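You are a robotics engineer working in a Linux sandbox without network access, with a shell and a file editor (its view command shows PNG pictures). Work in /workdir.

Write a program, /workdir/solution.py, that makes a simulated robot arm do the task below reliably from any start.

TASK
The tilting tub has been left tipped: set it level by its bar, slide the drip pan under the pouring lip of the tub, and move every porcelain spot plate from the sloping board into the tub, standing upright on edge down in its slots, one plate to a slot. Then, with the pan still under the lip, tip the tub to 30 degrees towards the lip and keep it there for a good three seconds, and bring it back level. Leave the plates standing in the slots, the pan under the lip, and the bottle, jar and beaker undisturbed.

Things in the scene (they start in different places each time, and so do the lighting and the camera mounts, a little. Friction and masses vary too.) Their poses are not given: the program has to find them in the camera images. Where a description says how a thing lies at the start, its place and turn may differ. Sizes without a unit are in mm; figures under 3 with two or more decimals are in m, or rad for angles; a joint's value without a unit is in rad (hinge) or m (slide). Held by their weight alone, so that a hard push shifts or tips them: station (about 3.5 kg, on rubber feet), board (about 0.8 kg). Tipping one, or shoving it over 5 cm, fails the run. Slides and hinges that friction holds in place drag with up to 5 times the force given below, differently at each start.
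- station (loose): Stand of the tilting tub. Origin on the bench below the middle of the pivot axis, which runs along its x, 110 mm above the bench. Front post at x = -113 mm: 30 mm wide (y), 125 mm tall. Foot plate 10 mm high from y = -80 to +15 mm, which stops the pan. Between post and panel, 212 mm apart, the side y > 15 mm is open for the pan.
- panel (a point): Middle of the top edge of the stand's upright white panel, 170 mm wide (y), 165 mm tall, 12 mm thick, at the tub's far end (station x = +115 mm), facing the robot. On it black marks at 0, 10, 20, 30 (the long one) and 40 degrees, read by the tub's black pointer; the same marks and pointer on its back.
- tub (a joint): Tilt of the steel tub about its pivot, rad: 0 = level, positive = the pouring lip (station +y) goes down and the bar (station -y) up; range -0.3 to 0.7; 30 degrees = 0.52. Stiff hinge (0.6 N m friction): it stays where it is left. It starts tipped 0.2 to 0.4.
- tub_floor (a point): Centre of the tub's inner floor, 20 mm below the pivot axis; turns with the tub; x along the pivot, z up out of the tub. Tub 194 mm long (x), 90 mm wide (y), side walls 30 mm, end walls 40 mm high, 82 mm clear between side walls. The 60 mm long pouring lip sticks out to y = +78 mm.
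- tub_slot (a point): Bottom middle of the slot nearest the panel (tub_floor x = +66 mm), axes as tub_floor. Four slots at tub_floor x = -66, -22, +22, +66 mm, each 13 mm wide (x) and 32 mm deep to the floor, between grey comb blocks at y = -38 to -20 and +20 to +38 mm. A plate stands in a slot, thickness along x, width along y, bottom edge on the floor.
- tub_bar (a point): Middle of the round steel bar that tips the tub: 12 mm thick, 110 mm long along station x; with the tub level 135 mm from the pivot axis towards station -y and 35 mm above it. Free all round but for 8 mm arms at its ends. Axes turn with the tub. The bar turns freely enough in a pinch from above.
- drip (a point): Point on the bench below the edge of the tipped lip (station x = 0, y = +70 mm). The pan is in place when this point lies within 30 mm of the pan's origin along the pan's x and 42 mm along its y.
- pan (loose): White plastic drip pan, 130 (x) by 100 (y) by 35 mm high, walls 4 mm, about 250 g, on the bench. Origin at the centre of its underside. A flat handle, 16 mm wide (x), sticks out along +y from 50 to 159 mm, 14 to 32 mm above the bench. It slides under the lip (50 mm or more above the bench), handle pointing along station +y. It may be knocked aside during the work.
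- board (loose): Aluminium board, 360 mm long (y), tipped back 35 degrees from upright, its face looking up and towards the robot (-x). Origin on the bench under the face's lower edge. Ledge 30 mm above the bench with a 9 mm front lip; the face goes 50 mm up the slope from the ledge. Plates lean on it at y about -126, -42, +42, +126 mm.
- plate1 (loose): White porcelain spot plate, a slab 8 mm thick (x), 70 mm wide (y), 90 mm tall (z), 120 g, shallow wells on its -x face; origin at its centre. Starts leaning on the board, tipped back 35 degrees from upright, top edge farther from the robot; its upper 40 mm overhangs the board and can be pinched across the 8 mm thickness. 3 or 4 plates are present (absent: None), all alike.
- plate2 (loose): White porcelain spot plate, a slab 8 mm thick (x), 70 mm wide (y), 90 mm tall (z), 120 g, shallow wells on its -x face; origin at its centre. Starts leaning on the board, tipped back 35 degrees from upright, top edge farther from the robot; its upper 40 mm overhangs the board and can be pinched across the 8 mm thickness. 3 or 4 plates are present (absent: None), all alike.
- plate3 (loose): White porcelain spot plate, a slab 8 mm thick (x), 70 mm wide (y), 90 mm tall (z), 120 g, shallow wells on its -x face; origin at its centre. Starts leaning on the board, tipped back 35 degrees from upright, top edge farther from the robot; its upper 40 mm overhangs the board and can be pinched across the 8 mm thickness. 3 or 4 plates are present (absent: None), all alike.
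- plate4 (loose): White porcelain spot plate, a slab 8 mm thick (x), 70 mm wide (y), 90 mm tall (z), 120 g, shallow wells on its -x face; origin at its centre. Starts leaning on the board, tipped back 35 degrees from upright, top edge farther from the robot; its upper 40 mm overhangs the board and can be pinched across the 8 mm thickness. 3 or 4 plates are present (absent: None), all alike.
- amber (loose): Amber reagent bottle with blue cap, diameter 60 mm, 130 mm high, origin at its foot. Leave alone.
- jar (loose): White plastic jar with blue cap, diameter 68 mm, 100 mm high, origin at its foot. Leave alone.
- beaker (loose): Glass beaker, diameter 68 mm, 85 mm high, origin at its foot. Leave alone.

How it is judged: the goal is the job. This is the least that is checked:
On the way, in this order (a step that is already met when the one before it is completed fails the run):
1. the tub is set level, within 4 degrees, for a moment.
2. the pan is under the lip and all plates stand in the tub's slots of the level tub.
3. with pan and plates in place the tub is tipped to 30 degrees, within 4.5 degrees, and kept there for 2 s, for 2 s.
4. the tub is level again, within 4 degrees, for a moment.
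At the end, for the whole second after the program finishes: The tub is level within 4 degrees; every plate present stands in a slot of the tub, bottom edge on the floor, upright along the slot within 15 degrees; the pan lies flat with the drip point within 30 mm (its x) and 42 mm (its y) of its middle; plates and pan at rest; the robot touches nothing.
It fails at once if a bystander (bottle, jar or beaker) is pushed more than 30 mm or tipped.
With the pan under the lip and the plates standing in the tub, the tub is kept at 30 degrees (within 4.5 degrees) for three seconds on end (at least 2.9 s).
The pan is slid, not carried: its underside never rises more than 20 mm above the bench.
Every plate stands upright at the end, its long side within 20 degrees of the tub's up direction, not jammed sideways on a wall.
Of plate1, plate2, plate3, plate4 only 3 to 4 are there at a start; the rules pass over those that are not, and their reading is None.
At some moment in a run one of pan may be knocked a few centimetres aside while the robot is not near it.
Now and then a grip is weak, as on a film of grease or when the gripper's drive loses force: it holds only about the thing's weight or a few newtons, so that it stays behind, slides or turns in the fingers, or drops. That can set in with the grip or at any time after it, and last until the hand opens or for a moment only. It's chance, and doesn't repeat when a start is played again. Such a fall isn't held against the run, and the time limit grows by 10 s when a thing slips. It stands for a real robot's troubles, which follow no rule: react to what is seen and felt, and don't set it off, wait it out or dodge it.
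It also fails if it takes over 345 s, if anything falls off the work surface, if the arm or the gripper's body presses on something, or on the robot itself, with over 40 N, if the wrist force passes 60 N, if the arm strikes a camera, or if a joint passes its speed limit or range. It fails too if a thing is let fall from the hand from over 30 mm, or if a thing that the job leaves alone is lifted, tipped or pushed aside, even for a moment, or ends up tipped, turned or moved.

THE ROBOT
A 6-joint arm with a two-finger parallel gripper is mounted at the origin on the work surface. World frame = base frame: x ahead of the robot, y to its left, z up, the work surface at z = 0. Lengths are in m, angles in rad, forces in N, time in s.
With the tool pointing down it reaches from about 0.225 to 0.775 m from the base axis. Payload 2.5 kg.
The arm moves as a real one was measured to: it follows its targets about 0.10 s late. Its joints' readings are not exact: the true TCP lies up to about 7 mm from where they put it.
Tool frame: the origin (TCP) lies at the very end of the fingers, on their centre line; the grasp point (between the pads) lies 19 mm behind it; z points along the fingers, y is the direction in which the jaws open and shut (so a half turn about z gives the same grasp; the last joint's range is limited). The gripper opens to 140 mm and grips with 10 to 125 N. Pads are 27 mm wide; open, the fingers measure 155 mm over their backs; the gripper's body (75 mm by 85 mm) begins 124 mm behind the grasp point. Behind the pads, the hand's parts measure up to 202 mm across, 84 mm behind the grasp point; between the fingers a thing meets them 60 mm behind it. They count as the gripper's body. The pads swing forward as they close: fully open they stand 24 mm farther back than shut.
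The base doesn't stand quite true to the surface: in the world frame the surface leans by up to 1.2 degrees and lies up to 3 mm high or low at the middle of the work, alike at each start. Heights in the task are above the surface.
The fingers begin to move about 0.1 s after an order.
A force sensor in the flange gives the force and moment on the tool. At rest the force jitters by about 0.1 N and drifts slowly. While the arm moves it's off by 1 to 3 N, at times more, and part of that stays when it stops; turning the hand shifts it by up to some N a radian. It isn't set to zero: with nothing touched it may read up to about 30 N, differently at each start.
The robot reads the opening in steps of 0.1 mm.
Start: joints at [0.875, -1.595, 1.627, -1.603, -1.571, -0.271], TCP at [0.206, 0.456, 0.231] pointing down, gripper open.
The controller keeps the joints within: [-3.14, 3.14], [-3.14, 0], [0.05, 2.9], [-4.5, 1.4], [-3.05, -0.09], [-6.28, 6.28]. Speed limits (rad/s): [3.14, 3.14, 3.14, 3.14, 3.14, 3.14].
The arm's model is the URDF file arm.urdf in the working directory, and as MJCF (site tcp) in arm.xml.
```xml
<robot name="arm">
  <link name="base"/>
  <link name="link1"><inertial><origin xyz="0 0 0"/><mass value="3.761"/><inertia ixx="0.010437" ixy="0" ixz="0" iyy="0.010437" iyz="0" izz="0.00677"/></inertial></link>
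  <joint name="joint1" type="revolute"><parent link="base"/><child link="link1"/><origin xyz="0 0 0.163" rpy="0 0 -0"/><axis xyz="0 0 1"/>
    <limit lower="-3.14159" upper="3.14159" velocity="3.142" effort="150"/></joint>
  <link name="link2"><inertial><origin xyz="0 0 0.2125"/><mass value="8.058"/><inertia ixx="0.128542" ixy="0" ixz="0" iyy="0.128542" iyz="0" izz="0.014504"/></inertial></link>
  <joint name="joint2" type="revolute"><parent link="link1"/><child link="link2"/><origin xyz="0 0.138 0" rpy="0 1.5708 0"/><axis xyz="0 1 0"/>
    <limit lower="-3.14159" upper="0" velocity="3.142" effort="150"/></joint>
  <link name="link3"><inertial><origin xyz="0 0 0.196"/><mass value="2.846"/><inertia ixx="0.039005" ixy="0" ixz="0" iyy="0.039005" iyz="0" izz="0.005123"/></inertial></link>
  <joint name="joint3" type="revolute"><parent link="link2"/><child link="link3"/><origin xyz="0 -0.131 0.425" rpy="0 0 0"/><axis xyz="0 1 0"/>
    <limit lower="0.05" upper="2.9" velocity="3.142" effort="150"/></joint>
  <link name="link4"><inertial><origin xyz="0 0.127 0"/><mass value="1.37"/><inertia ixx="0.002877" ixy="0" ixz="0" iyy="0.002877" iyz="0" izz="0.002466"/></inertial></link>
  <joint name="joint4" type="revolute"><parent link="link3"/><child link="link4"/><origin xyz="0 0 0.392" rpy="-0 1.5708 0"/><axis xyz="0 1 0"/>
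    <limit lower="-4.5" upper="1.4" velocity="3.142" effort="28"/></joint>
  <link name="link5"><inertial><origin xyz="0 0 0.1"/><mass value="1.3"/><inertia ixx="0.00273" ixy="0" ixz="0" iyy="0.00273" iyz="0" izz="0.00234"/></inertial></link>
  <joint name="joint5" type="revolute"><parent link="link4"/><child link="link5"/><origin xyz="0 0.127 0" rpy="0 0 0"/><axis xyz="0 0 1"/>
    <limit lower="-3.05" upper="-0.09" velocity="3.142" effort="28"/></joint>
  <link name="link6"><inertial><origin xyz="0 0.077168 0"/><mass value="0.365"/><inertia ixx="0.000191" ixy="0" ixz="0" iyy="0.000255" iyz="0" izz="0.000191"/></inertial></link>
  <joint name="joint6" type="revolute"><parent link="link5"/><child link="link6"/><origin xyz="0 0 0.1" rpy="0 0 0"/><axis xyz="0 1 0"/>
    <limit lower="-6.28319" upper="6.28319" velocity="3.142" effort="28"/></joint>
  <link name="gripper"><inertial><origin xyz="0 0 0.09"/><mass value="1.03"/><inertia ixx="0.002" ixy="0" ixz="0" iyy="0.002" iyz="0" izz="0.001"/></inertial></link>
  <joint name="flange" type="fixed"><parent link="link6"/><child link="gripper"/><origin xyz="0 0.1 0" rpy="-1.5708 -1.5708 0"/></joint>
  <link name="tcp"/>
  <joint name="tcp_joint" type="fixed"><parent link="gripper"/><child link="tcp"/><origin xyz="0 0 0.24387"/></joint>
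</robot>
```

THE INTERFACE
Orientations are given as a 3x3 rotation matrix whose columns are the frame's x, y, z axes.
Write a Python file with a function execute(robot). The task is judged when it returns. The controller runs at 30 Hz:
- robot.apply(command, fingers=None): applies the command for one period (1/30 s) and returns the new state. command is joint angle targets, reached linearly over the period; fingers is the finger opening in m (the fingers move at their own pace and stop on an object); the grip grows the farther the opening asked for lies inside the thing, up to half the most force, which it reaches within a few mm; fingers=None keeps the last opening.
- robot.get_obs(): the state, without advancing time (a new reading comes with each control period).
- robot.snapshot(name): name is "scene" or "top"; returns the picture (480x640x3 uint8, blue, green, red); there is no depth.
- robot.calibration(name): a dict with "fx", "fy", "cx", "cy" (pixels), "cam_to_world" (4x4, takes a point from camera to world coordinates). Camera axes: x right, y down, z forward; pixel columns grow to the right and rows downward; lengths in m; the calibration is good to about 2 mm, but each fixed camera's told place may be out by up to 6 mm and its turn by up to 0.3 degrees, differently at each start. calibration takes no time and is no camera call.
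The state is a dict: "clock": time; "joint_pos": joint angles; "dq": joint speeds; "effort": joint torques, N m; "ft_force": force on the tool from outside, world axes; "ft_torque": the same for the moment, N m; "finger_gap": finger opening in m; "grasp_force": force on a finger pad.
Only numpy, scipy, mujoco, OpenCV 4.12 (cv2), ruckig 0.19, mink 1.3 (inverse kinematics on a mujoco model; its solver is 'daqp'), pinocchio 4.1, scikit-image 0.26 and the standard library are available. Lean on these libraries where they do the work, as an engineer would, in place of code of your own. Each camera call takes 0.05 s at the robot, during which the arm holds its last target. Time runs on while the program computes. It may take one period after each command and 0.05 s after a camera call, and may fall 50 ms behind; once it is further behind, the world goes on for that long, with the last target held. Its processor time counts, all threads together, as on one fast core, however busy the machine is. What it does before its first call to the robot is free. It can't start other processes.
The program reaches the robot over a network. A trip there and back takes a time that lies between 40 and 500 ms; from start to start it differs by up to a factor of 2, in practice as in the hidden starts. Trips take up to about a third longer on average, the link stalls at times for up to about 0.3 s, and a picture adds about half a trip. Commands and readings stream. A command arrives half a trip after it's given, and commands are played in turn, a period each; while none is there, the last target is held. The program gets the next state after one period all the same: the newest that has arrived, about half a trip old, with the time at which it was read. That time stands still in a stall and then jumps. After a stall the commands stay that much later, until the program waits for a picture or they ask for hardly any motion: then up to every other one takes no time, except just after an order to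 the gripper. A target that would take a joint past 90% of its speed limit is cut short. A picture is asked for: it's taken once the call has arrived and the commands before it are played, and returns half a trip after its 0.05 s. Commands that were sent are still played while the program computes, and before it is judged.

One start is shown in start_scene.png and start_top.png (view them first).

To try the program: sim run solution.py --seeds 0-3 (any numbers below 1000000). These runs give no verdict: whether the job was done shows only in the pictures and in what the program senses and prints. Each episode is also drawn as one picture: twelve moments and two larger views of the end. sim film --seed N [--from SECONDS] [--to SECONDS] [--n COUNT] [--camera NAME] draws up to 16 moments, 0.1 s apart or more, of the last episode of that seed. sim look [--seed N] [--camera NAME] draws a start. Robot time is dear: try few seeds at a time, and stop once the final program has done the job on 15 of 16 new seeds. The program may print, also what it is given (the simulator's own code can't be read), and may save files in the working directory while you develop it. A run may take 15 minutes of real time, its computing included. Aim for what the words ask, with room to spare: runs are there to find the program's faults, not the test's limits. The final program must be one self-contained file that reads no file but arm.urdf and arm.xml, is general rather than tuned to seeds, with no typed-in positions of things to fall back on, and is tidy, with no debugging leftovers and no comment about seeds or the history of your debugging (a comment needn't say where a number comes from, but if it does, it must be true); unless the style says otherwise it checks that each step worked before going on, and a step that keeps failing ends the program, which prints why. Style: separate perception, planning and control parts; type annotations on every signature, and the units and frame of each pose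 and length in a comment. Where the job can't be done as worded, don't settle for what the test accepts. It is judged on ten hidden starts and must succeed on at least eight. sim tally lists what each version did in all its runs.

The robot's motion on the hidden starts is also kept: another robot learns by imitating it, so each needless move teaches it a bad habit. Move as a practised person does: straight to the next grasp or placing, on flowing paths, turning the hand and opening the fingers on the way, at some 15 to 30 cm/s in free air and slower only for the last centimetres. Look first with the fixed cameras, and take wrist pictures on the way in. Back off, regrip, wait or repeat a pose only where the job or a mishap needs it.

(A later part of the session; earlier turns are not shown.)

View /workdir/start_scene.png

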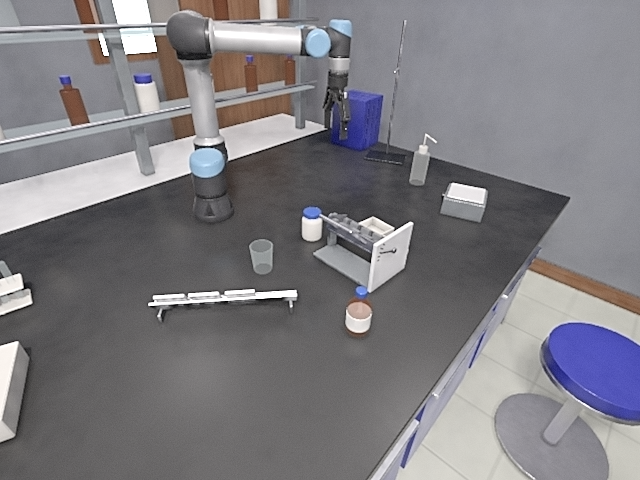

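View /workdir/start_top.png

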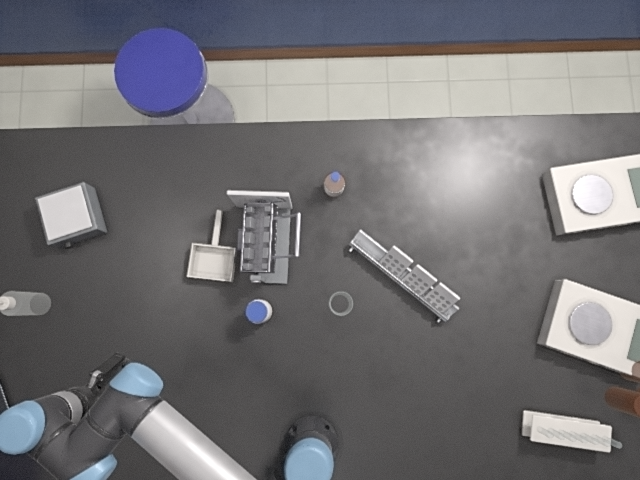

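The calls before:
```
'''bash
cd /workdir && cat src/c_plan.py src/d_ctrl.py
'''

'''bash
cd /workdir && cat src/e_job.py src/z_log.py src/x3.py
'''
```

```text
# ----------------------------------------------------------------------------------------------
# Planning
# ----------------------------------------------------------------------------------------------

PERIOD = 1 / 30          # s
CRUISE = 0.27            # m/s in free air
TURN_RATE = 1.5          # rad/s of the hand
TRAVEL_HEIGHT = 0.215    # m above the bench, of the fingertips when they cross the stand
PLATE_DEPTH = 0.029      # m, how far the fingertips reach down a leaning plate
PAD_HALF_WIDTH = 0.0135  # m
DOWN = pose(turn=(np.pi, 0, 0))          # the hand points down a frame's z axis, jaws along its y
QUARTER = pose(turn=(0, 0, np.pi / 2))
HALF = pose(turn=(0, 0, np.pi))


class Solver:
    """Inverse kinematics within the joint ranges."""

    def __init__(self) -> None:
        model = mujoco.MjModel.from_xml_path("arm.xml")
        self.configuration = mink.Configuration(model)
        self.task = mink.FrameTask("tcp", "site", position_cost=1.0, orientation_cost=0.3, lm_damping=1e-3)
        self.limits = [mink.ConfigurationLimit(model, min_distance_from_limits=0.03)]

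    def solve(self, frame: Array, joints: Array, rounds: int) -> Array:
        """Joint angles (rad), near the given ones, that put the TCP at a world pose."""
        self.configuration.update(joints)
        self.task.set_target(mink.SE3.from_matrix(frame))
        for _ in range(rounds):
            speed = mink.solve_ik(self.configuration, [self.task], 1.0, "daqp", damping=1e-6, limits=self.limits)
            self.configuration.integrate_inplace(speed, 1.0)
        return self.configuration.q.copy()

    def elbow(self, frames: Iterable[Array], joints: Array) -> float:
        """The least bend (rad) of the elbow over world TCP poses; near zero the arm is at full stretch."""
        return min(self.solve(frame, joints, 12)[2] for frame in frames)


@dataclass
class Stop:
    """A waypoint: world pose of the TCP, speed towards it (m/s) and finger opening on arrival (m)."""
    frame: Array
    speed: float = CRUISE
    gap: float | None = None


def smooth_path(start: Array, gap: float, stops: Sequence[Stop], blend: float = 0.45) -> list[tuple[Array, float]]:
    """World TCP poses and openings (m), one a period, along straight legs with corners rounded over blend (s)."""
    frames, gaps, times = [start], [gap], [0.0]
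    for stop in stops:
        step = twist(between(frames[-1], stop.frame))
        times.append(times[-1] + max(np.linalg.norm(step[:3]) / stop.speed, np.linalg.norm(step[3:]) / TURN_RATE, PERIOD))
        frames.append(stop.frame)
        gaps.append(gaps[-1] if stop.gap is None else stop.gap)
    frames, half = np.array(frames), int(blend / PERIOD / 2)
    clock = np.clip(np.arange(1 - half, np.ceil(times[-1] / PERIOD) + half + 1) * PERIOD, 0, times[-1])
    turns = Slerp(times, Rotation.from_matrix(frames[:, :3, :3]))(clock).as_quat()
    turns[1:] *= np.cumprod(np.sign(np.sum(turns[1:] * turns[:-1], 1)))[:, None]
    track = np.c_[turns, np.array([np.interp(clock, times, frames[:, axis, 3]) for axis in range(3)]).T]
    window = np.hanning(2 * half + 3)[1:-1] ** 0.5
    track = convolve1d(track, window / window.sum(), axis=0, mode="nearest")
    path = np.tile(np.eye(4), (len(clock), 1, 1))
    path[:, :3, :3], path[:, :3, 3] = Rotation.from_quat(track[:, :4]).as_matrix(), track[:, 4:]
    return list(zip(path, np.interp(clock, times, gaps)))


def nearest_turn(grasp: Array, present: Array) -> Array:
    """A world TCP pose or its half-turned twin, whichever needs less turning from the present one."""
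    return max((grasp, grasp @ HALF), key=lambda frame: np.trace(between(present, frame)[:3, :3]))


def raised(frame: Array, height: float) -> Array:
    """A world pose moved straight up by a height (m)."""
    return pose((0, 0, height)) @ frame


def aloft(world: World, frame: Array, height: float = TRAVEL_HEIGHT) -> Array:
    """A world pose, raised if need be to a height (m) above the bench."""
    return raised(frame, max(0.0, height - between(world.frame("bench"), frame)[2, 3]))


def backed(frame: Array, distance: float) -> Array:
    """A world TCP pose drawn back along the fingers by a distance (m)."""
    return frame @ pose((0, 0, -distance))


def withdrawn(world: World, frame: Array) -> Array:
    """A world TCP pose at travel height: drawn back along the fingers if they point nearly down, else raised."""
    rise = (aloft(world, frame) - frame)[2, 3]
    return aloft(world, backed(frame, min(rise, 0.1)) if frame[2, 2] < -0.92 else frame)


def clearance(world: World, name: str, frame: Array, gap: float = 0.0, ignore: Sequence[str] = ()) -> float:
    """Least distance (m, up to 3 cm) from a thing, or the hand at a gap (m), at a world pose to the other things."""
    others = {other: world.frame(other) for other in world.things
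              if other not in (name, *ignore) and "joints" not in world.chain(other)}
    world.scene.arrange({**others, name: frame}, gap)
    return world.scene.distance([name], others)


def pad_setback(gap: float) -> float:
    """How far (m) the fingertips stand behind the TCP at an opening (m)."""
    return 0.024 * (gap / 0.140) ** 2


def bar_grasp(world: World, tilt: float) -> Array:
    """World TCP pose that pinches the bar from above with the tub at a tilt (rad)."""
    bar = carry(pose((0, 0, PIVOT_HEIGHT), (-tilt, 0, 0)), BAR)
    return world.frame("station") @ pose(bar - (0, 0, 0.022)) @ DOWN


def bar_arc(world: World, start: Array, goal: float) -> list[Stop]:
    """Stops that carry the bar, pinched at a world TCP pose, from the present tilt to another (rad)."""
    origin, stops = bar_grasp(world, world.tilt)[:3, 3], []
    for tilt in np.linspace(world.tilt, goal, 8)[1:]:
        # The bar rolls along the pads as it turns, so the hand has to rise or sink that much farther.
        rolled = (tilt - world.tilt) * BAR_THICKNESS * 0.75
        stops.append(Stop(raised(pose(bar_grasp(world, tilt)[:3, 3] - origin) @ start, rolled), 0.055))
    return stops


def slot_frame(world: World, slot: int) -> Array:
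    """World pose of a plate standing in the middle of a slot."""
    return world.frame("tub") @ pose((SLOTS[slot], 0, FLOOR)) @ STANDING


def pan_in_place(world: World) -> bool:
    """Whether the drip point lies over the pan with room to spare, the handle pointing outwards."""
    pan = between(world.frame("station"), world.frame("pan"))
    drip = carry(np.linalg.inv(pan), DRIP)
    return bool(abs(drip[0]) < 0.022 and abs(drip[1]) < 0.030 and abs(heading(pan)) < 25 * DEG)


@dataclass(frozen=True)
class PanGrip:
    """A pinch across the pan's x at a point (m, pan frame) where it is so thick (m), the hand leaning to its +y (rad)."""
    x: float
    y: float
    thickness: float
    lean: float

    @property
    def frame(self) -> Array:
        """TCP pose in the pan's frame."""
        return pose((self.x, self.y, 0.014 + PAD_HALF_WIDTH * np.sin(self.lean)), (-self.lean, 0, 0)) @ QUARTER @ DOWN

    @property
    def opening(self) -> float:
        """Finger opening (m) on the way in and out."""
        return self.thickness + 0.022


# The handle where there is room for the hand, else a side wall.
PAN_GRIPS = (PanGrip(0, 0.11, 0.016, 0), PanGrip(0, 0.085, 0.016, 0), PanGrip(0, 0.135, 0.016, 0),
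             PanGrip(-0.063, 0.024, 0.004, 18 * DEG), PanGrip(0.063, 0.024, 0.004, 18 * DEG),
             PanGrip(0, 0.135, 0.016, 18 * DEG))


def plan_slide(world: World, present: Array, grips: Sequence[PanGrip] = PAN_GRIPS) -> tuple[PanGrip, list[Array]]:
    """A grip, and the world TCP poses that slide the pan under the lip, turning it on the way."""
    station, margin = world.frame("station"), 0.014
    start, goal = between(station, world.frame("pan")), DRIP[:2] + (0, 3 * MM)
    origin, share, routes, plans = start[:2, 3], np.linspace(0, 1, 13), [], []
    yaws = heading(start) * np.cos(np.minimum(share / 0.8, 1) * 1.57) ** 1.5
    for swing in (0, 0.03, 0.06, 0.09):  # m, how far the path bows away from the stand
        mouth = goal + (0, 0.4 * np.linalg.norm(origin - goal) + swing)
        points = BPoly(np.array([origin, origin + (0, swing), mouth, goal])[:, None], [0, 1])(share)
        pans = [pose((*point, 0), (0, 0, yaw)) for point, yaw in zip(points, yaws)]
        # The pan may start or end close to the stand, so less room is asked for near both ends.
        asked = np.minimum(margin, 0.2 * np.linalg.norm(points[:, None] - [origin, goal], axis=2).min(1) - 2 * MM)
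        routes.append((min(clearance(world, "pan", station @ pan) - need for pan, need in zip(pans, asked)), pans))
    for grip, (spare, pans) in itertools.product(grips, routes):
        hand = between(station @ pans[0], nearest_turn(station @ pans[0] @ grip.frame, present))
        checks = [(backed(station @ pan @ hand, back), grip.opening) for pan in (pans[0], pans[-1]) for back in (0, 0.04, 0.08)]
        checks += [(station @ pan @ hand, grip.thickness) for pan in pans[1:-1]]
        spare = min(spare, *(clearance(world, "hand", frame, gap, ["pan"]) - margin for frame, gap in checks))
        plans.append((spare, grip, [station @ pan @ hand for pan in pans]))
        if spare >= 0:
            break
    spare, grip, path = max(plans, key=lambda plan: plan[0])
    note('slide plan',spare*1e3,grip.x,grip.y,len(plans),origin*1e3,heading(start)/DEG)  # DEV
    if spare < -margin:
        raise Failure("there is no room to slide the pan under the lip")
    return grip, path


@dataclass
class Pick:
    """World TCP poses for taking a leaning plate: on the way in, the grasp, and on the way out."""
    approach: list[Array]
    grasp: Array
    leave: list[Array]


def plan_pick(world: World, solver: Solver, name: str, joints: Array) -> Pick:
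    """Pinch a leaning plate's top from joint angles (rad), swinging the hand sideways if the reach is short."""
    plate, present, plans = world.frame(name), world.frame("hand", joints), []

    def straighter(frame: Array, angle: float) -> Array:
        """A world TCP pose turned about its own origin by an angle (rad) towards upright."""
        return frame @ pose(turn=-angle * frame[:3, :3].T @ plate[:3, 1])

    for swing, slide in ((0, 0.03), (0, 0.02), *itertools.product(np.array([0, 12, -12, 24, -24]) * DEG, [0.012])):
        depth = PLATE_DEPTH - 0.010 * abs(np.sin(swing))
        grasp = nearest_turn(plate @ pose((0, 0, PLATE_HALF[2] - depth), (swing, 0, 0)) @ QUARTER @ DOWN, present)
        mouth, free = (pose(distance * plate[:3, 2]) @ grasp for distance in (0.04, slide))
        pick = Pick([straighter(raised(mouth, 0.045), 18 * DEG), straighter(mouth, 7 * DEG)], grasp,
                    [free, straighter(raised(free, 0.045), 10 * DEG)])
        plans.append((solver.elbow([pick.approach[1], *pick.leave], joints), pick))
        if plans[-1][0] > 0.45:
            break
    note('pick plan',len(plans),[round(p[0],2) for p in plans])  # DEV
    return max(plans, key=lambda plan: plan[0])[1]


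def plan_carry(lifted: Array, entry: Array) -> Array:
    """World TCP pose between leaving the board and crossing the bar: the nearer the bar, the steeper the climb."""
    room = np.clip(np.linalg.norm((entry - lifted)[:2, 3]) / 0.15 - 1, 0, 1)
    middle = partway(lifted, entry, 0.5 - 0.15 * room)
    middle[:3, 3] = *partway(lifted, entry, 0.2 * room)[:2, 3], entry[2, 3] - 0.010 - 0.025 * room
    return middle


EDGE_OPENING = 2 * PLATE_HALF[1] + 0.016   # m, round the long edges of a plate


def can_come_down(world: World, solver: Solver, frame: Array, gap: float, name: str, joints: Array) -> bool:
    """Whether the hand, at a gap (m), can move in along its fingers to a world TCP pose at a plate."""
    return (all(clearance(world, "hand", backed(frame, back), gap, [name]) > 7 * MM for back in np.linspace(0, 0.12, 5))
            and solver.elbow([backed(frame, 0.12)], joints) > 0.4)


def plan_edge_grasp(world: World, solver: Solver, name: str, flat: Array, joints: Array) -> Array | None:
    """World TCP pose, the open pads just touching the bench, that takes a plate by its long edges.

    The plate lies at the world pose flat @ LYING.
    """
    present = world.frame("hand", joints)
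    for lean, end, along in itertools.product(np.array([15, 30, 45]) * DEG, (np.eye(4), HALF), (0.015, 0.0, 0.03)):
        tips = flat @ end @ pose((along, 0, PAD_HALF_WIDTH * np.sin(lean)), (0, lean, 0)) @ DOWN
        grasp = nearest_turn(backed(tips, -pad_setback(EDGE_OPENING)), present)
        way_out = [pose(-back * grasp[:3, 2] + (0, 0, up)) @ flat @ LYING
                   for back, up in ((0.03, 0), (0.06, 0), (0.09, 0), (0.12, 0), (0.12, 0.035), (0.12, 0.07), (0.12, 0.1))]
        if (can_come_down(world, solver, grasp, EDGE_OPENING, name, joints)
                and all(clearance(world, name, frame) > 5 * MM for frame in way_out)):
            note('edge grasp',lean/DEG,along)  # DEV
            return grasp
    return None


def plan_drag(world: World, solver: Solver, name: str, flat: Array, joints: Array) -> tuple[Array, Array]:
    """World TCP poses from and to which shut fingers, pressing on a lying plate, draw it to where it can be taken."""
    present = world.frame("hand", joints)
    presses = [nearest_turn(flat @ pose((x, y, 2 * PLATE_HALF[0]), (0, 0, yaw))
                            @ pose(turn=(0, lean, 0)) @ pose((-PAD_HALF_WIDTH * bool(lean), 0, 0)) @ DOWN, present)
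               for (x, y), lean, yaw in itertools.product(((0, 0), (0.02, 0), (-0.02, 0), (0, 0.015), (0, -0.015)),
                                                          np.array([0, 20, 40]) * DEG, np.arange(8) * np.pi / 4)]
    presses = list(itertools.islice((p for p in presses if can_come_down(world, solver, p, 0.0, name, joints)), 30))
    for distance, bearing in itertools.product((0.04, 0.07, 0.11, 0.16, 0.22), np.arange(24) * np.pi / 12):
        way = flat[:3, :3] @ (np.cos(bearing), np.sin(bearing), 0)
        shifts = [pose(step * way) for step in np.linspace(0.015, distance, 8)]
        if (all(clearance(world, name, shift @ flat @ LYING) > 5 * MM for shift in shifts)
                and within_reach((shifts[-1] @ flat)[:3, 3])
                and plan_edge_grasp(world, solver, name, shifts[-1] @ flat, joints) is not None):
            for press in presses:
                if all(can_come_down(world, solver, shift @ press, 0.0, name, joints) for shift in shifts):
                    note('drag',distance,bearing/DEG,press[:3,2])  # DEV
                    return press, shifts[-1] @ press
    raise Failure("a fallen plate lies where the hand can't get at it")


# ----------------------------------------------------------------------------------------------
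# Control
# ----------------------------------------------------------------------------------------------

BUMP = 12.0           # N, change of force that counts as a collision in free air
STIFFNESS = 6000.0    # N/m, sideways, between the joint readings and a pinched bar
JOINT_SPEED = 2.4     # rad/s, the most that is asked of a joint
Test = Callable[[], bool]


def never() -> bool:
    return False


class Arm:
    """Streams TCP poses to the robot, making up for the joint offsets that the belief holds."""

    def __init__(self, robot: Any, world: World, solver: Solver) -> None:
        self.robot, self.world, self.solver = robot, world, solver
        self.state = robot.get_obs()
        self.command = self.joints                    # rad, last joint targets
        self.gap = float(self.state["finger_gap"])    # m, last opening asked for
        self.unloaded = self.force                    # N, world axes: the reading before the last pinch of the bar

    @property
    def joints(self) -> Array:
        """The newest joint readings (rad)."""
        return np.array(self.state["joint_pos"])

    @property
    def target(self) -> Array:
        """World pose that the TCP was last sent to."""
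        return self.world.frame("hand", self.command)

    @property
    def reading(self) -> Array:
        """World pose of the TCP by the newest joint readings."""
        return self.world.frame("hand", self.joints)

    @property
    def force(self) -> Array:
        """Wrist force (N, world axes), with the sensor's unknown offset."""
        return np.array(self.state["ft_force"])

    @property
    def pad_force(self) -> float:
        """Force (N) on a finger pad."""
        return float(self.state["grasp_force"])

    def empty(self) -> bool:
        """Whether the fingers have closed as far as asked without meeting anything."""
        return self.pad_force < 0.1 and self.state["finger_gap"] < self.gap + 0.3 * MM

    def send(self, frame: Array | None = None, gap: float | None = None) -> None:
        """One control period towards a world TCP pose and an opening (m); None keeps the last."""
        if frame is not None:
            present = self.command + self.world["joints"]
            step = self.solver.solve(frame, present, 2) - present
            self.command = self.command + step / max(1.0, np.abs(step).max() / (JOINT_SPEED * PERIOD))
        self.gap = self.gap if gap is None else float(gap)
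        self.state = self.robot.apply(self.command, fingers=self.gap)

    def move(self, *stops: Stop, until: Test, blend: float = 0.45, lead: float | None = None) -> bool:
        """Pass through the stops; False if the test ended the move first.

        With a lead (m) the targets never run farther ahead of the readings, even if the link stalls.
        """
        for frame, gap in smooth_path(self.target, self.gap, stops, blend):
            for _ in range(15):
                self.send(frame, gap)
                if until():
                    return False
                if lead is None or np.linalg.norm((frame - self.reading)[:3, 3]) < lead:
                    break
        return True

    def go(self, *stops: Stop) -> None:
        """Pass through stops in free air."""
        if not self.move(*stops, until=self.bump(BUMP)):
            self.recoil(self.reading)
            raise Mishap("the hand ran into something")

    def probe(self, *stops: Stop, against: Array, lead: float | None = None) -> Array | None:
        """Pass through stops until a touch pushes back along a world direction; the joint readings (rad) then, if any."""
        touch = self.bump(4.0, against)
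        if self.move(*stops, until=touch, blend=0.25, lead=lead) and self.settle(touch):
            return None
        joints = self.joints
        self.recoil(pose(0.4 * MM * against) @ self.reading)
        return joints

    def bump(self, limit: float, direction: Array | None = None) -> Test:
        """A test for the force having changed by limit (N) in half a second, along a world direction if given."""
        recent = deque([self.force], maxlen=15)

        def test() -> bool:
            recent.append(self.force)
            change = np.mean(list(recent)[-2:], 0) - np.median(list(recent)[:5], 0)
            return bool((np.linalg.norm(change) if direction is None else change @ direction) > limit)
        return test

    def settle(self, until: Test = never) -> bool:
        """Hold the target until the readings have caught up with it; False if the test came first."""
        for _ in range(20):
            if np.abs(self.state["dq"]).max() < 0.02 and np.linalg.norm((self.target - self.reading)[:3, 3]) < MM:
                break
            self.send()
            if until():
                return False
        return True

    def recoil(self, frame: Array) -> None:
        """Go back quickly to a world pose just left, to take the load off a contact."""
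        self.move(Stop(frame, 0.1), until=never, blend=0.1)

    def wait(self, duration: float, gap: float | None = None) -> None:
        """Hold the target for a duration (s), asking for an opening (m) if given."""
        for _ in range(round(duration / PERIOD)):
            self.send(gap=gap)

    def fingers(self, gap: float, *cameras: str) -> list[View]:
        """Move the fingers until they reach an opening (m) or stop on something, taking pictures meanwhile."""
        self.wait(0.1, gap)
        views, gaps, closing = self.look(*cameras), {}, gap < self.state["finger_gap"]
        for _ in range(25):
            self.send()
            gaps[self.state["clock"]] = now = self.state["finger_gap"]
            last = list(gaps.values())[-3:]
            stopped = closing and self.pad_force > 8 and len(last) == 3 and np.ptp(last) < 0.25 * MM
            if stopped or abs(now - gap) < 0.3 * MM:
                break
        return views

    def look(self, *cameras: str) -> list[View]:
        views = []
        for camera in cameras:
            image, told = self.robot.snapshot(camera), self.robot.calibration(camera)
            self.state = self.robot.get_obs()
            views.append(View(camera, image, np.array([told["fx"], told["fy"]]), np.array([told["cx"], told["cy"]]),
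                              np.array(told["cam_to_world"]), self.joints, self.state["finger_gap"]))
        return views

    def close_on_rod(self, thickness: float) -> tuple[Array, float]:
        """Close slowly on a fixed rod of a thickness (m) until a finger touches it.

        Returns the joint readings (rad) then, and the rod's offset (m) along the TCP's y.
        """
        jaws, forces = self.target[:3, 1], []
        for _ in range(150):
            # The order stays close to the reading, so a finger can't push the rod far before its touch is felt.
            gap = max(self.gap - 0.024 * PERIOD, self.state["finger_gap"] - 5.5 * MM, thickness - 0.5 * MM)
            self.send(gap=min(gap, self.gap))
            forces.append(self.force)
            self.unloaded = np.median(forces[-12:-3] or forces, axis=0)
            if self.pad_force > 0.4 or self.state["finger_gap"] < thickness:
                break
        push = (self.force - self.unloaded) @ jaws
        return self.joints, np.sign(push) * max(self.state["finger_gap"] - thickness, 0) / 2 + push / STIFFNESS

    def follow_yielding(self, stops: Sequence[Stop], side: Array, sense: float) -> bool:
        """Pass through stops with a pinched bar, giving way a little along a world direction.

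        False if the bar is left behind, which shows as a push against the sense (+1 or -1) of the sideways travel.
        """
        give, first = 0.0, (self.force - self.unloaded) @ side  # m, N
        for frame, _ in smooth_path(self.target, self.gap, stops):
            load = self.force - self.unloaded
            if -sense * (load @ side) > 11 + max(0.0, -sense * first) or np.linalg.norm(load) > 40:
                note('bar load',load)  # DEV
                return False
            give = np.clip(give + load @ side / STIFFNESS * PERIOD / 0.4, -4 * MM, 4 * MM)
            self.send(pose(give * side) @ frame)
        note('turned give',give*1e3,self.force-self.unloaded,self.pad_force)  # DEV
        return True
```

```text
# ----------------------------------------------------------------------------------------------
# The job
# ----------------------------------------------------------------------------------------------

POUR_TILT = 30 * DEG
POUR_TIME = 3.4            # s
WEAK_GRIP = 18.0           # N on a pad; a sound, firm grip gives 40 N or more
# Finger openings (m) asked for.  The eased grip lets a plate slide in the fingers before a contact gets hard.
BAR_OPEN, BAR_NEAR, BAR_GRIP = 0.042, 0.024, 0.0088
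PLATE_OPEN, PLATE_GRIP, PLATE_EASED, SLOT_OPEN = 0.030, 0.002, 0.0073, 0.022


class Job:
    """The steps of the task, each checked by touch or sight and tried again after a mishap."""

    def __init__(self, robot: Any) -> None:
        self.world, self.solver = World(Scene()), Solver()
        self.arm = Arm(robot, self.world, self.solver)
        self.lookout = self.arm.target   # world TCP pose at which the arm hides nothing
        self.plates = survey(self.world, self.arm.look("top", "scene"))[::-1]
        # Where (m along the board) each plate last leant.
        self.places = {name: between(self.world.frame("board"), self.world.frame(name))[1, 3] for name in self.plates}
        self.slotted: dict[str, int] = {}
        # Things let go since they were last seen: name, point (m, its frame) that lay between the jaws, joints (rad).
        self.released: list[tuple[str, Array, Array]] = []
        self.bar_felt = self.pan_doubted = False

    def run(self) -> None:
        note(self.plates,self.world.tilt/DEG,self.world.things)  # DEV
        self.attempt("level the tub", self.level_tub)
        self.attempt("slide the pan", self.slide_pan)
        self.attempt("pour", self.load_and_pour)
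        self.attempt("leave all in order", self.finish)

    @staticmethod
    def attempt(what: str, step: Callable[[], None], tries: int = 5) -> None:
        for _ in range(tries):
            try:
                return step()
            except Mishap as mishap:
                reason = str(mishap)
                note('MISHAP')  # DEV
                print(f"Trying to {what}: {reason}.")
        raise Failure(f"can't {what}: {reason}")

    def cross_to(self, frame: Array, gap: float) -> list[Stop]:
        """Stops that rise and cross to above a world TCP pose, setting the opening (m) on the way."""
        return [Stop(withdrawn(self.world, self.arm.target)), Stop(withdrawn(self.world, frame), gap=gap)]

    def review(self, views: Sequence[View]) -> None:
        """Check the pan and the plates in the tub, and learn the arm's offsets from what it has just put down."""
        world = self.world
        see_pan(world, views)
        for name, slot in list(self.slotted.items()):
            fresh = any(name == entry[0] for entry in self.released)
            if (fresh or len(views) > 1) and see_in_slot(world, name, slot, views) is False:
                del self.slotted[name]
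                world.forget(name)
            elif fresh: note('  slotted',name,(carry(between(slot_frame(world,slot),world.frame(name)),(0,0,.045)))*1e3)  # DEV
        for name, point, joints in self.released:
            h=world.frame('hand',joints)  # DEV
            if name in world.mounts:
                ok=0  # DEV
                feel_pinch(world, name, point, joints)
                note('  pinch',name,(world.frame('hand',joints)-h)[:3,3]*1e3)  # DEV
        self.released.clear()

    # --- The tub

    def reach_bar(self) -> None:
        arm, world = self.arm, self.world
        grasp = nearest_turn(bar_grasp(world, world.tilt), arm.target)
        arm.go(*self.cross_to(raised(grasp, 0.06), BAR_NEAR if self.bar_felt else BAR_OPEN),
               Stop(raised(grasp, 0.035)), Stop(grasp, 0.09))

    def pinch_bar(self) -> None:
        """Touch the bar with one finger, centre the hand on it so as not to shove the stand, and grip."""
        arm, world = self.arm, self.world
        joints, aside = arm.close_on_rod(BAR_THICKNESS)
        shift = aside + between(arm.target, arm.reading)[1, 3]
        arm.move(Stop(arm.target @ pose((0, shift, 0)), 0.05, BAR_THICKNESS), until=never, blend=0.15)
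        arm.fingers(BAR_GRIP)
        note('bar aside',aside*1e3,arm.pad_force)  # DEV
        if arm.empty():
            arm.fingers(BAR_OPEN)
            see_station(world, arm.look("top", "scene"))
            raise Mishap("the fingers missed the bar")
        self.bar_felt = feel_pinch(world, "tub", BAR, joints, aside)

    def turn_tub(self, goal: float) -> None:
        """With the bar pinched, bring the tub to a tilt (rad) and confirm it by the pointer."""
        arm, world = self.arm, self.world
        for _ in range(6):
            side = world.frame("station")[:3, 1]
            followed = arm.follow_yielding(bar_arc(world, arm.target, goal), side, np.sign(goal - world.tilt))
            arm.wait(0.1, None if followed else BAR_OPEN + 0.02)
            see_station(world, arm.look("scene"))
            miss = abs(world.tilt - goal)
            if not followed or miss > 5 * DEG or arm.empty():
                print("The bar slipped; taking it again.")
                arm.fingers(max(arm.gap, BAR_OPEN))
                grasp = nearest_turn(bar_grasp(world, world.tilt), arm.target)
                arm.go(Stop(raised(grasp, max(0.0, (arm.target - grasp)[2, 3])), 0.08), Stop(grasp, 0.08))
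                self.pinch_bar()
            if miss < 1.8 * DEG:
                aside = (arm.force - arm.unloaded) @ arm.target[:3, 1] / STIFFNESS
                feel_pinch(world, "tub", BAR, arm.joints, aside)
                return
        raise Failure(f"the tub won't come to {goal / DEG:.0f} degrees")

    def level_tub(self) -> None:
        self.reach_bar()
        self.pinch_bar()
        self.turn_tub(0.0)
        see_pan(self.world, self.arm.fingers(PLATE_OPEN, "top"))

    def load_and_pour(self) -> None:
        """Fill the slots, then tip the tub over the pan and bring it back."""
        arm, world = self.arm, self.world
        for name in self.plates:
            if name not in self.slotted:
                self.attempt("put a plate in the tub", functools.partial(self.load_plate, name), 8)
        if not pan_in_place(world):
            self.attempt("put the pan back", self.slide_pan)
        self.reach_bar()
        self.review(arm.look("top", "scene"))
        if len(self.slotted) < len(self.plates):
            raise Mishap("a plate isn't standing in its slot")
        if not pan_in_place(world):
            raise Mishap("the pan isn't under the lip")
        self.pinch_bar()
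        self.turn_tub(POUR_TILT)
        arm.wait(POUR_TIME - 0.4)
        views = arm.look("top", "scene")
        see_station(world, views)
        see_pan(world, views)
        steady = abs(world.tilt - POUR_TILT) < 3.5 * DEG
        self.turn_tub(0.0)
        arm.fingers(PLATE_OPEN)
        if not steady:
            raise Mishap("the tub didn't stay tipped")
        if not pan_in_place(world):
            raise Mishap("the pan left its place during the pour")

    def finish(self) -> None:
        """Take the hand away and see that everything is left as asked."""
        arm, world = self.arm, self.world
        if not pan_in_place(world):
            self.slide_pan()
        arm.go(*self.cross_to(nearest_turn(bar_grasp(world, 0.0), arm.target), arm.gap))
        views = arm.look("scene", "top")[::-1]
        see_station(world, views)
        self.review(views)
        if len(self.slotted) < len(self.plates):
            raise Failure("a plate has left its slot")
        if abs(world.tilt) > 3 * DEG:
            self.level_tub()
            raise Mishap("the tub wasn't level")
        if not pan_in_place(world):
            raise Mishap("the pan isn't under the lip")

    # --- The pan

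    def slide_pan(self) -> None:
        """Slide the pan under the lip; where it ended up is checked in the next clear view."""
        arm, world = self.arm, self.world
        before = world.frame("pan")
        try:
            self.drag_pan()
        except Mishap:
            arm.fingers(max(arm.gap, 0.036))
            arm.go(*self.cross_to(nearest_turn(bar_grasp(world, 0.0), arm.target), arm.gap))
            views = arm.look("top", "scene")
            see_station(world, views)
            see_pan(world, views)
            self.pan_doubted = np.linalg.norm((world.frame("pan") - before)[:3, 3]) < 4 * MM
            raise

    def drag_pan(self) -> None:
        arm, world = self.arm, self.world
        grip, path = plan_slide(world, arm.target)
        held = between(world.frame("pan"), path[0])
        arm.go(*self.cross_to(path[0], grip.opening), Stop(backed(path[0], 0.045)))
        # A fingertip must not come down on a pan that has been knocked meanwhile.
        world.loosen("pan", (2 * MM, 2 * MM, 0, 0, 0, DEG))
        if refit(world, ["pan"], arm.look("top", "scene"), 2, 0.6, 22) is False and not self.pan_doubted:
            raise Mishap("the pan has moved")
        if np.linalg.norm((world.frame("pan") @ held - path[0])[:3, 3]) > 2.5 * MM:
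            grip, path = plan_slide(world, arm.target, [grip])
        arm.go(Stop(backed(path[0], 0.035)), Stop(path[0], 0.08))
        arm.fingers(max(grip.thickness - 0.006, 0))
        bump = arm.bump(20.0)

        def trouble() -> bool:
            return arm.pad_force < 8 or bump()
        if trouble() or not arm.move(*(Stop(frame, 0.16) for frame in path[1:-1]), Stop(path[-1], 0.08), until=trouble):
            reason = "the pan slipped" if arm.pad_force < 8 else "the pan ran into something"
            arm.recoil(arm.reading)
            raise Mishap(reason)
        arm.settle()
        self.released.append(("pan", np.array([grip.x, grip.y, 0.023]), arm.joints))
        rest = between(world.frame("bench"), arm.reading @ np.linalg.inv(held))
        world.place("pan", "bench", pose((*rest[:2, 3], 0), (0, 0, heading(rest))), ON_BENCH)
        arm.fingers(grip.opening)

    # --- The plates

    def holding(self, name: str, plate: Array) -> Array:
        """World TCP pose that puts the held plate at a world pose."""
        return plate @ between(self.world.frame(name, self.arm.command), self.arm.target)

    def load_plate(self, name: str) -> None:
        """Move one plate, wherever it now is, into a free slot."""
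        arm, world = self.arm, self.world
        slot = min(set(range(len(SLOTS))) - set(self.slotted.values()))
        if name not in world.mounts:
            self.seek(name, slot)
            if name in self.slotted:
                return
        if world.mounts[name].parent == "bench":
            self.pick_up(name)
        if abs(world.tilt) > 3 * DEG:
            self.level_tub()
        self.places[name] = between(world.frame("board"), world.frame(name))[1, 3]
        pick = self.grasp_plate(name)
        try:
            self.carry_plate(name, slot, pick)
            firmly = self.insert_plate(name, slot)
        except Mishap:
            near_tub = between(world.frame("station"), arm.target)[1, 3] > BAR[1] - 0.05
            self.give_up_plate(name, self.places[name])
            if near_tub:
                see_station(world, arm.look("scene"))
            raise
        self.released.append((name, np.array([0, 0, PLATE_HALF[2] - PLATE_DEPTH / 2]), arm.joints))
        self.slotted[name] = slot
        world.place(name, "tub", pose((SLOTS[slot], 0, FLOOR)), [0] * 6, STANDING)
        views = arm.fingers(SLOT_OPEN, *(("top", "scene") if firmly else ("top",)))
        if firmly:
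            see_station(world, views)
        waiting = [other for other in self.plates if other in world.mounts and world.mounts[other].parent == "board"]
        world.loosen("board", (MM, MM, 0, 0, 0, 0.4 * DEG))
        if waiting and refit(world, waiting, views, 3) is False:
            for other in waiting:
                world.forget(other)

    def grasp_plate(self, name: str) -> Pick:
        arm, world = self.arm, self.world
        pick = plan_pick(world, self.solver, name, arm.command)
        stops = [Stop(pick.approach[1], 0.18, PLATE_OPEN), Stop(pick.grasp, 0.07)]
        distance = np.linalg.norm((arm.target - pick.grasp)[:3, 3])
        if distance > 0.1 or arm.target[:3, 2] @ pick.grasp[:3, 2] < 0.9:
            start = withdrawn(world, arm.target)
            stops[:0] = [Stop(start), Stop(aloft(world, partway(start, pick.approach[0], 0.5))),
                         Stop(pick.approach[0], gap=PLATE_OPEN)]
        elif abs(between(pick.grasp, arm.target)[1, 3]) < 4 * MM:
            del stops[0]
        try:
            arm.go(*stops)
            self.review(arm.fingers(PLATE_GRIP, "top"))
            if arm.empty():
                raise Mishap("the fingers missed the plate")
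        except Mishap:
            arm.fingers(PLATE_OPEN)
            self.back_out()
            world.forget(name)
            raise
        note('plate grip',arm.state['finger_gap']*1e3,arm.pad_force)  # DEV
        take_in_hand(world, name, arm.joints, 0)
        return pick

    def back_out(self, distance: float = 0.035) -> None:
        """Draw the hand back along its fingers by a distance (m), clear of a plate."""
        self.arm.move(Stop(backed(self.arm.target, distance), 0.15), until=never)

    def carry_plate(self, name: str, slot: int, pick: Pick) -> None:
        """Draw the plate up the board and swing it upright, over the bar, to just above its slot."""
        arm, world = self.arm, self.world
        start = arm.target
        entry, over, mouth = (self.holding(name, slot_frame(world, slot) @ pose(shift)) for shift in (
            (0, BAR[1], 0.105), (0, 0, 0.070), (0, 0, SLOT_DEPTH + 0.010)))
        free, lifted = (frame @ between(pick.grasp, start) for frame in pick.leave)
        middle, bump = plan_carry(lifted, entry), arm.bump(BUMP)

        def slipping() -> bool:
            """The plate is gone, or the grip has failed while the board can still take it back."""
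            if HOOK(self,name): return True  # DEV
            return arm.empty() or (arm.pad_force < WEAK_GRIP and np.linalg.norm((arm.reading - start)[:3, 3]) < 0.02)
        if slipping() or not arm.move(Stop(free, 0.07), Stop(lifted, 0.18), Stop(middle), Stop(entry, gap=PLATE_GRIP),
                                      Stop(over, gap=PLATE_EASED), Stop(mouth, 0.1), until=lambda: slipping() or bump()):
            note('carry stopped',between(world.frame('station'),arm.reading)[:3,3]*1e3,arm.pad_force,np.linalg.norm((arm.reading - start)[:3, 3]))  # DEV
            if slipping():
                raise Mishap("the plate slipped")
            arm.recoil(arm.reading)
            raise Mishap("the plate ran into something")

    def insert_plate(self, name: str, slot: int) -> bool:
        """Lower the plate to the tub's floor, feeling along the tub for the slot; True if it met the comb first."""
        arm, world = self.arm, self.world
        blocks, up = world.chain(name) + world.chain("tub"), world.frame("tub")[:3, 2]

        def offset(joints: Array) -> Array:
            """The plate's place (m) at joint readings (rad), in the frame of one standing in the slot."""
            return between(slot_frame(world, slot), world.frame(name, joints))[:3, 3]

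        def at(aside: float, height: float) -> Array:
            """World TCP pose with the plate so far (m) along the tub from the slot and above the floor."""
            return self.holding(name, slot_frame(world, slot) @ pose((aside, 0, height)))

        doubt = world.spread(lambda: offset(arm.command), blocks)
        for aside in np.array([0, 3.5, -3.5, 7, -7][:5 if doubt[0] > 1.5 * MM else 3]) * MM:
            if aside:
                arm.move(Stop(raised(arm.target, 4 * MM), 0.05), Stop(at(aside, offset(arm.command)[2] + 4 * MM), 0.05),
                         until=never, blend=0.15)
            touched = arm.probe(Stop(at(aside, SLOT_DEPTH - 0.006), 0.028), Stop(at(aside, 0.005), 0.05),
                                Stop(at(aside, -0.008 if aside else -1.5 * doubt[2]), 0.013), against=up)
            note('contact',touched is not None,aside*1e3,offset(arm.joints if touched is None else touched)[2]*1e3,doubt*1e3,arm.pad_force)  # DEV
            if arm.empty():
                raise Mishap("the plate slipped")
            if touched is None or offset(touched)[2] < SLOT_DEPTH - 0.005:
                if touched is not None and not aside:
                    world.observe(lambda: offset(touched)[2:], [0.5 * MM], blocks)
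                return bool(aside)
        raise Mishap("the plate won't enter its slot")

    def give_up_plate(self, name: str, along: float) -> None:
        """Lean a badly held plate back on the board, so far (m) from its middle, and see whether it is there."""
        arm, world = self.arm, self.world
        if np.linalg.norm(between(world.frame("board"), world.frame(name, arm.command))[:3, 3] - (0, along, 0)) > 4 * MM:
            arm.settle()
            if not arm.empty():
                self.shelve(name, along, PLATE_EASED, 0.0)
        world.forget(name)
        if not see_on_board(world, name, along, arm.fingers(PLATE_OPEN, "top")):
            if not see_on_board(world, name, along, arm.look("top", "scene")) and arm.target[2, 3] < 0.12:
                self.back_out()

    def shelve(self, name: str, along: float, eased: float, upright: float) -> None:
        """Slide the held plate down the board's face to the ledge, with an eased opening (m).

        It is held more upright than the face by an angle (rad), so that its bottom edge leads.
        """
        arm, world = self.arm, self.world
        board = world.frame("board") @ pose((0, along, 0))

        def at(off: float, height: float) -> Array:
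            """World TCP pose with the plate's bottom edge so far (m) off the face and up from the ledge."""
            return self.holding(name, board @ pose((-off, 0, height - PLATE_HALF[2]), (0, -upright, 0)) @ STANDING)

        height = between(board, world.frame(name, arm.command))[:3, 3]
        off = -MM if upright else 0.5 * MM
        if np.linalg.norm(height) > 0.075:
            above = at(0.03, 0.045)
            stops = [Stop(aloft(world, arm.target, 0.25)), Stop(aloft(world, partway(arm.target, above, 0.9), 0.25)), Stop(above, 0.15)]
            arm.move(*stops, Stop(at(off, 0.03), 0.06, eased), until=arm.empty)
        else:
            arm.move(Stop(at(off, height[2]), 0.08, eased), until=arm.empty, blend=0.2)
        if not arm.empty():
            arm.probe(Stop(at(off, 0.006), 0.05), Stop(at(off, -0.004), 0.015), against=board[:3, 2])

    def seek(self, name: str, slot: int) -> None:
        """Take the arm out of the cameras' way and find a lost plate."""
        arm, world = self.arm, self.world
        arm.go(*self.cross_to(nearest_turn(self.lookout, arm.target), PLATE_OPEN))
        views = arm.look("top", "scene")
        see_station(world, views)
        see_pan(world, views)
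        if see_in_slot(world, name, slot, views):
            self.slotted[name] = slot
        elif not find_fallen(world, name, views):
            raise Failure("a plate has fallen and neither leans on the board nor lies flat on the bench")
        note('found',world.mounts[name].parent,between(world.frame('station'),world.frame(name))[:3,3]*1e3)  # DEV

    def touch_down(self, frame: Array, gap: float) -> None:
        """Come in along the fingers, at an opening (m), to about a world TCP pose, and rest on what is below."""
        arm, back = self.arm, backed(frame, 0.12)
        arm.go(*self.cross_to(back, gap), Stop(back), Stop(backed(frame, 0.04)), Stop(raised(frame, 0.009), 0.06))
        if arm.probe(Stop(raised(frame, -0.012), 0.006), against=self.world.frame("bench")[:3, 2], lead=1.6 * MM) is None:
            raise Mishap("the fingertips met nothing")
        note('touched at',(arm.target-frame)[2,3]*1e3)  # DEV

    def pick_up(self, name: str) -> None:
        """Take a plate that lies on the bench by its long edges and lean it on the board again."""
        arm, world, width = self.arm, self.world, 2 * PLATE_HALF[1]
        flat, along = world.frame(name) @ np.linalg.inv(LYING), self.free_place(name)
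        grasp = plan_edge_grasp(world, self.solver, name, flat, arm.command)
        try:
            if grasp is None:
                start, end = plan_drag(world, self.solver, name, flat, arm.command)
                self.touch_down(start, 0.0)
                arm.move(Stop(raised(arm.target, -0.5 * MM), 0.01), Stop(raised(end, (arm.target - start)[2, 3] - 0.5 * MM), 0.05),
                         until=arm.bump(25.0))
                raise Mishap("the fallen plate had to be drawn into the open first")
            self.touch_down(grasp, EDGE_OPENING)
            # Both ends of a plate are alike: the one that the hand leans to becomes its top.
            flat = flat @ HALF if flat[:3, 0] @ grasp[:3, 2] > 0 else flat
            world.place(name, "world", pose((arm.target - grasp)[:3, 3]) @ flat @ LYING, [0] * 6)
            swing = pad_setback(EDGE_OPENING) - pad_setback(width - 0.004)
            arm.move(Stop(backed(arm.target, swing + 0.3 * MM), 0.02), until=never, blend=0.15)
            arm.fingers(width - 0.005)
            take_in_hand(world, name, arm.joints, 1)
            note('edge grip',arm.pad_force)  # DEV
            if arm.move(Stop(backed(arm.target, 0.12), 0.12), until=arm.empty):
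                self.shelve(name, along, width - 0.001, 6 * DEG)
            if arm.empty():
                raise Mishap("the fallen plate slipped")
        finally:
            arm.fingers(EDGE_OPENING - 0.004 if arm.gap > width / 2 else arm.gap)
            self.back_out(0.09)
            world.forget(name)
        if not see_on_board(world, name, along, arm.look("top", "scene")):
            raise Mishap("the plate can't be seen on the board")

    def free_place(self, name: str) -> float:
        """The place (m along the board) that lies farthest from the plates still leaning there."""
        world = self.world
        others = [self.places[other] for other in self.plates if other != name and other not in self.slotted]
        places = np.linspace(-0.14, 0.14, 15)
        return float(max(places, key=lambda place: min([0.12 - 0.01 * abs(place), *(abs(place - other) for other in others)])))


def execute(robot: Any) -> None:
    try:
        Job(robot).run()
        print("Done.")
    except Failure as failure:
        print(f"Stopped: {failure}.")


# ---- development harness ----
import pickle, time, traceback, os
_exec = execute
class Spy:
    def __init__(s, r): s.r=r; s.log=[]; s.pics=[]; s.notes=[]; s.o=None
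    def apply(s,c,fingers=None):
        o=s.r.apply(c,fingers=fingers); s.o=o; s.log.append((np.array(c),fingers,o)); return o
    def get_obs(s): s.o=s.r.get_obs(); return s.o
    def snapshot(s,n):
        i=s.r.snapshot(n); s.pics.append((n,i,s.r.calibration(n),s.r.get_obs(),len(s.log))); return i
    def calibration(s,n): return s.r.calibration(n)
SPY=None
def HOOK(job,name): return False
def note(*a):
    np.set_printoptions(precision=2,suppress=True,linewidth=200)
    print('[%.1f]'%SPY.o['clock'],*[round(x,3) if isinstance(x,float) else x for x in a]); SPY.notes.append((len(SPY.log),str(a)))
def execute(robot):
    global SPY
    SPY=Spy(robot)
    try: _exec(SPY)
    except Exception: print(traceback.format_exc())
    fn=f"/workdir/data/r_{int(time.time()*10)%10**6}_{os.getpid()%1000}.pkl"
    pickle.dump(dict(log=SPY.log,pics=SPY.pics,notes=SPY.notes),open(fn,'wb')); print(fn)


_carry=Job.carry_plate
def carry_plate(j,name,slot,pick):
    arm=j.arm; send=arm.send; j.cnt=getattr(j,'cnt',0)+1; n=[0]
    if j.cnt==1:
        def s2(f=None,g=None,gap=None):
            n[0]+=1; send(f,0.0088 if n[0]>=AT else (g if gap is None else gap))
        arm.send=s2
    try: _carry(j,name,slot,pick)
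    finally: arm.send=send
Job.carry_plate=carry_plate
def _exec(robot):
    j=Job(robot); j.level_tub(); j.arm.go(Stop(aloft(j.world,j.arm.target)))
    try: j.attempt('plate',functools.partial(j.load_plate,j.plates[1]),8); print('Done')
    except Failure as e: print(e)
    j.arm.go(*j.cross_to(nearest_turn(j.lookout,j.arm.target),.03)); j.arm.look('top','scene')
AT=44
```

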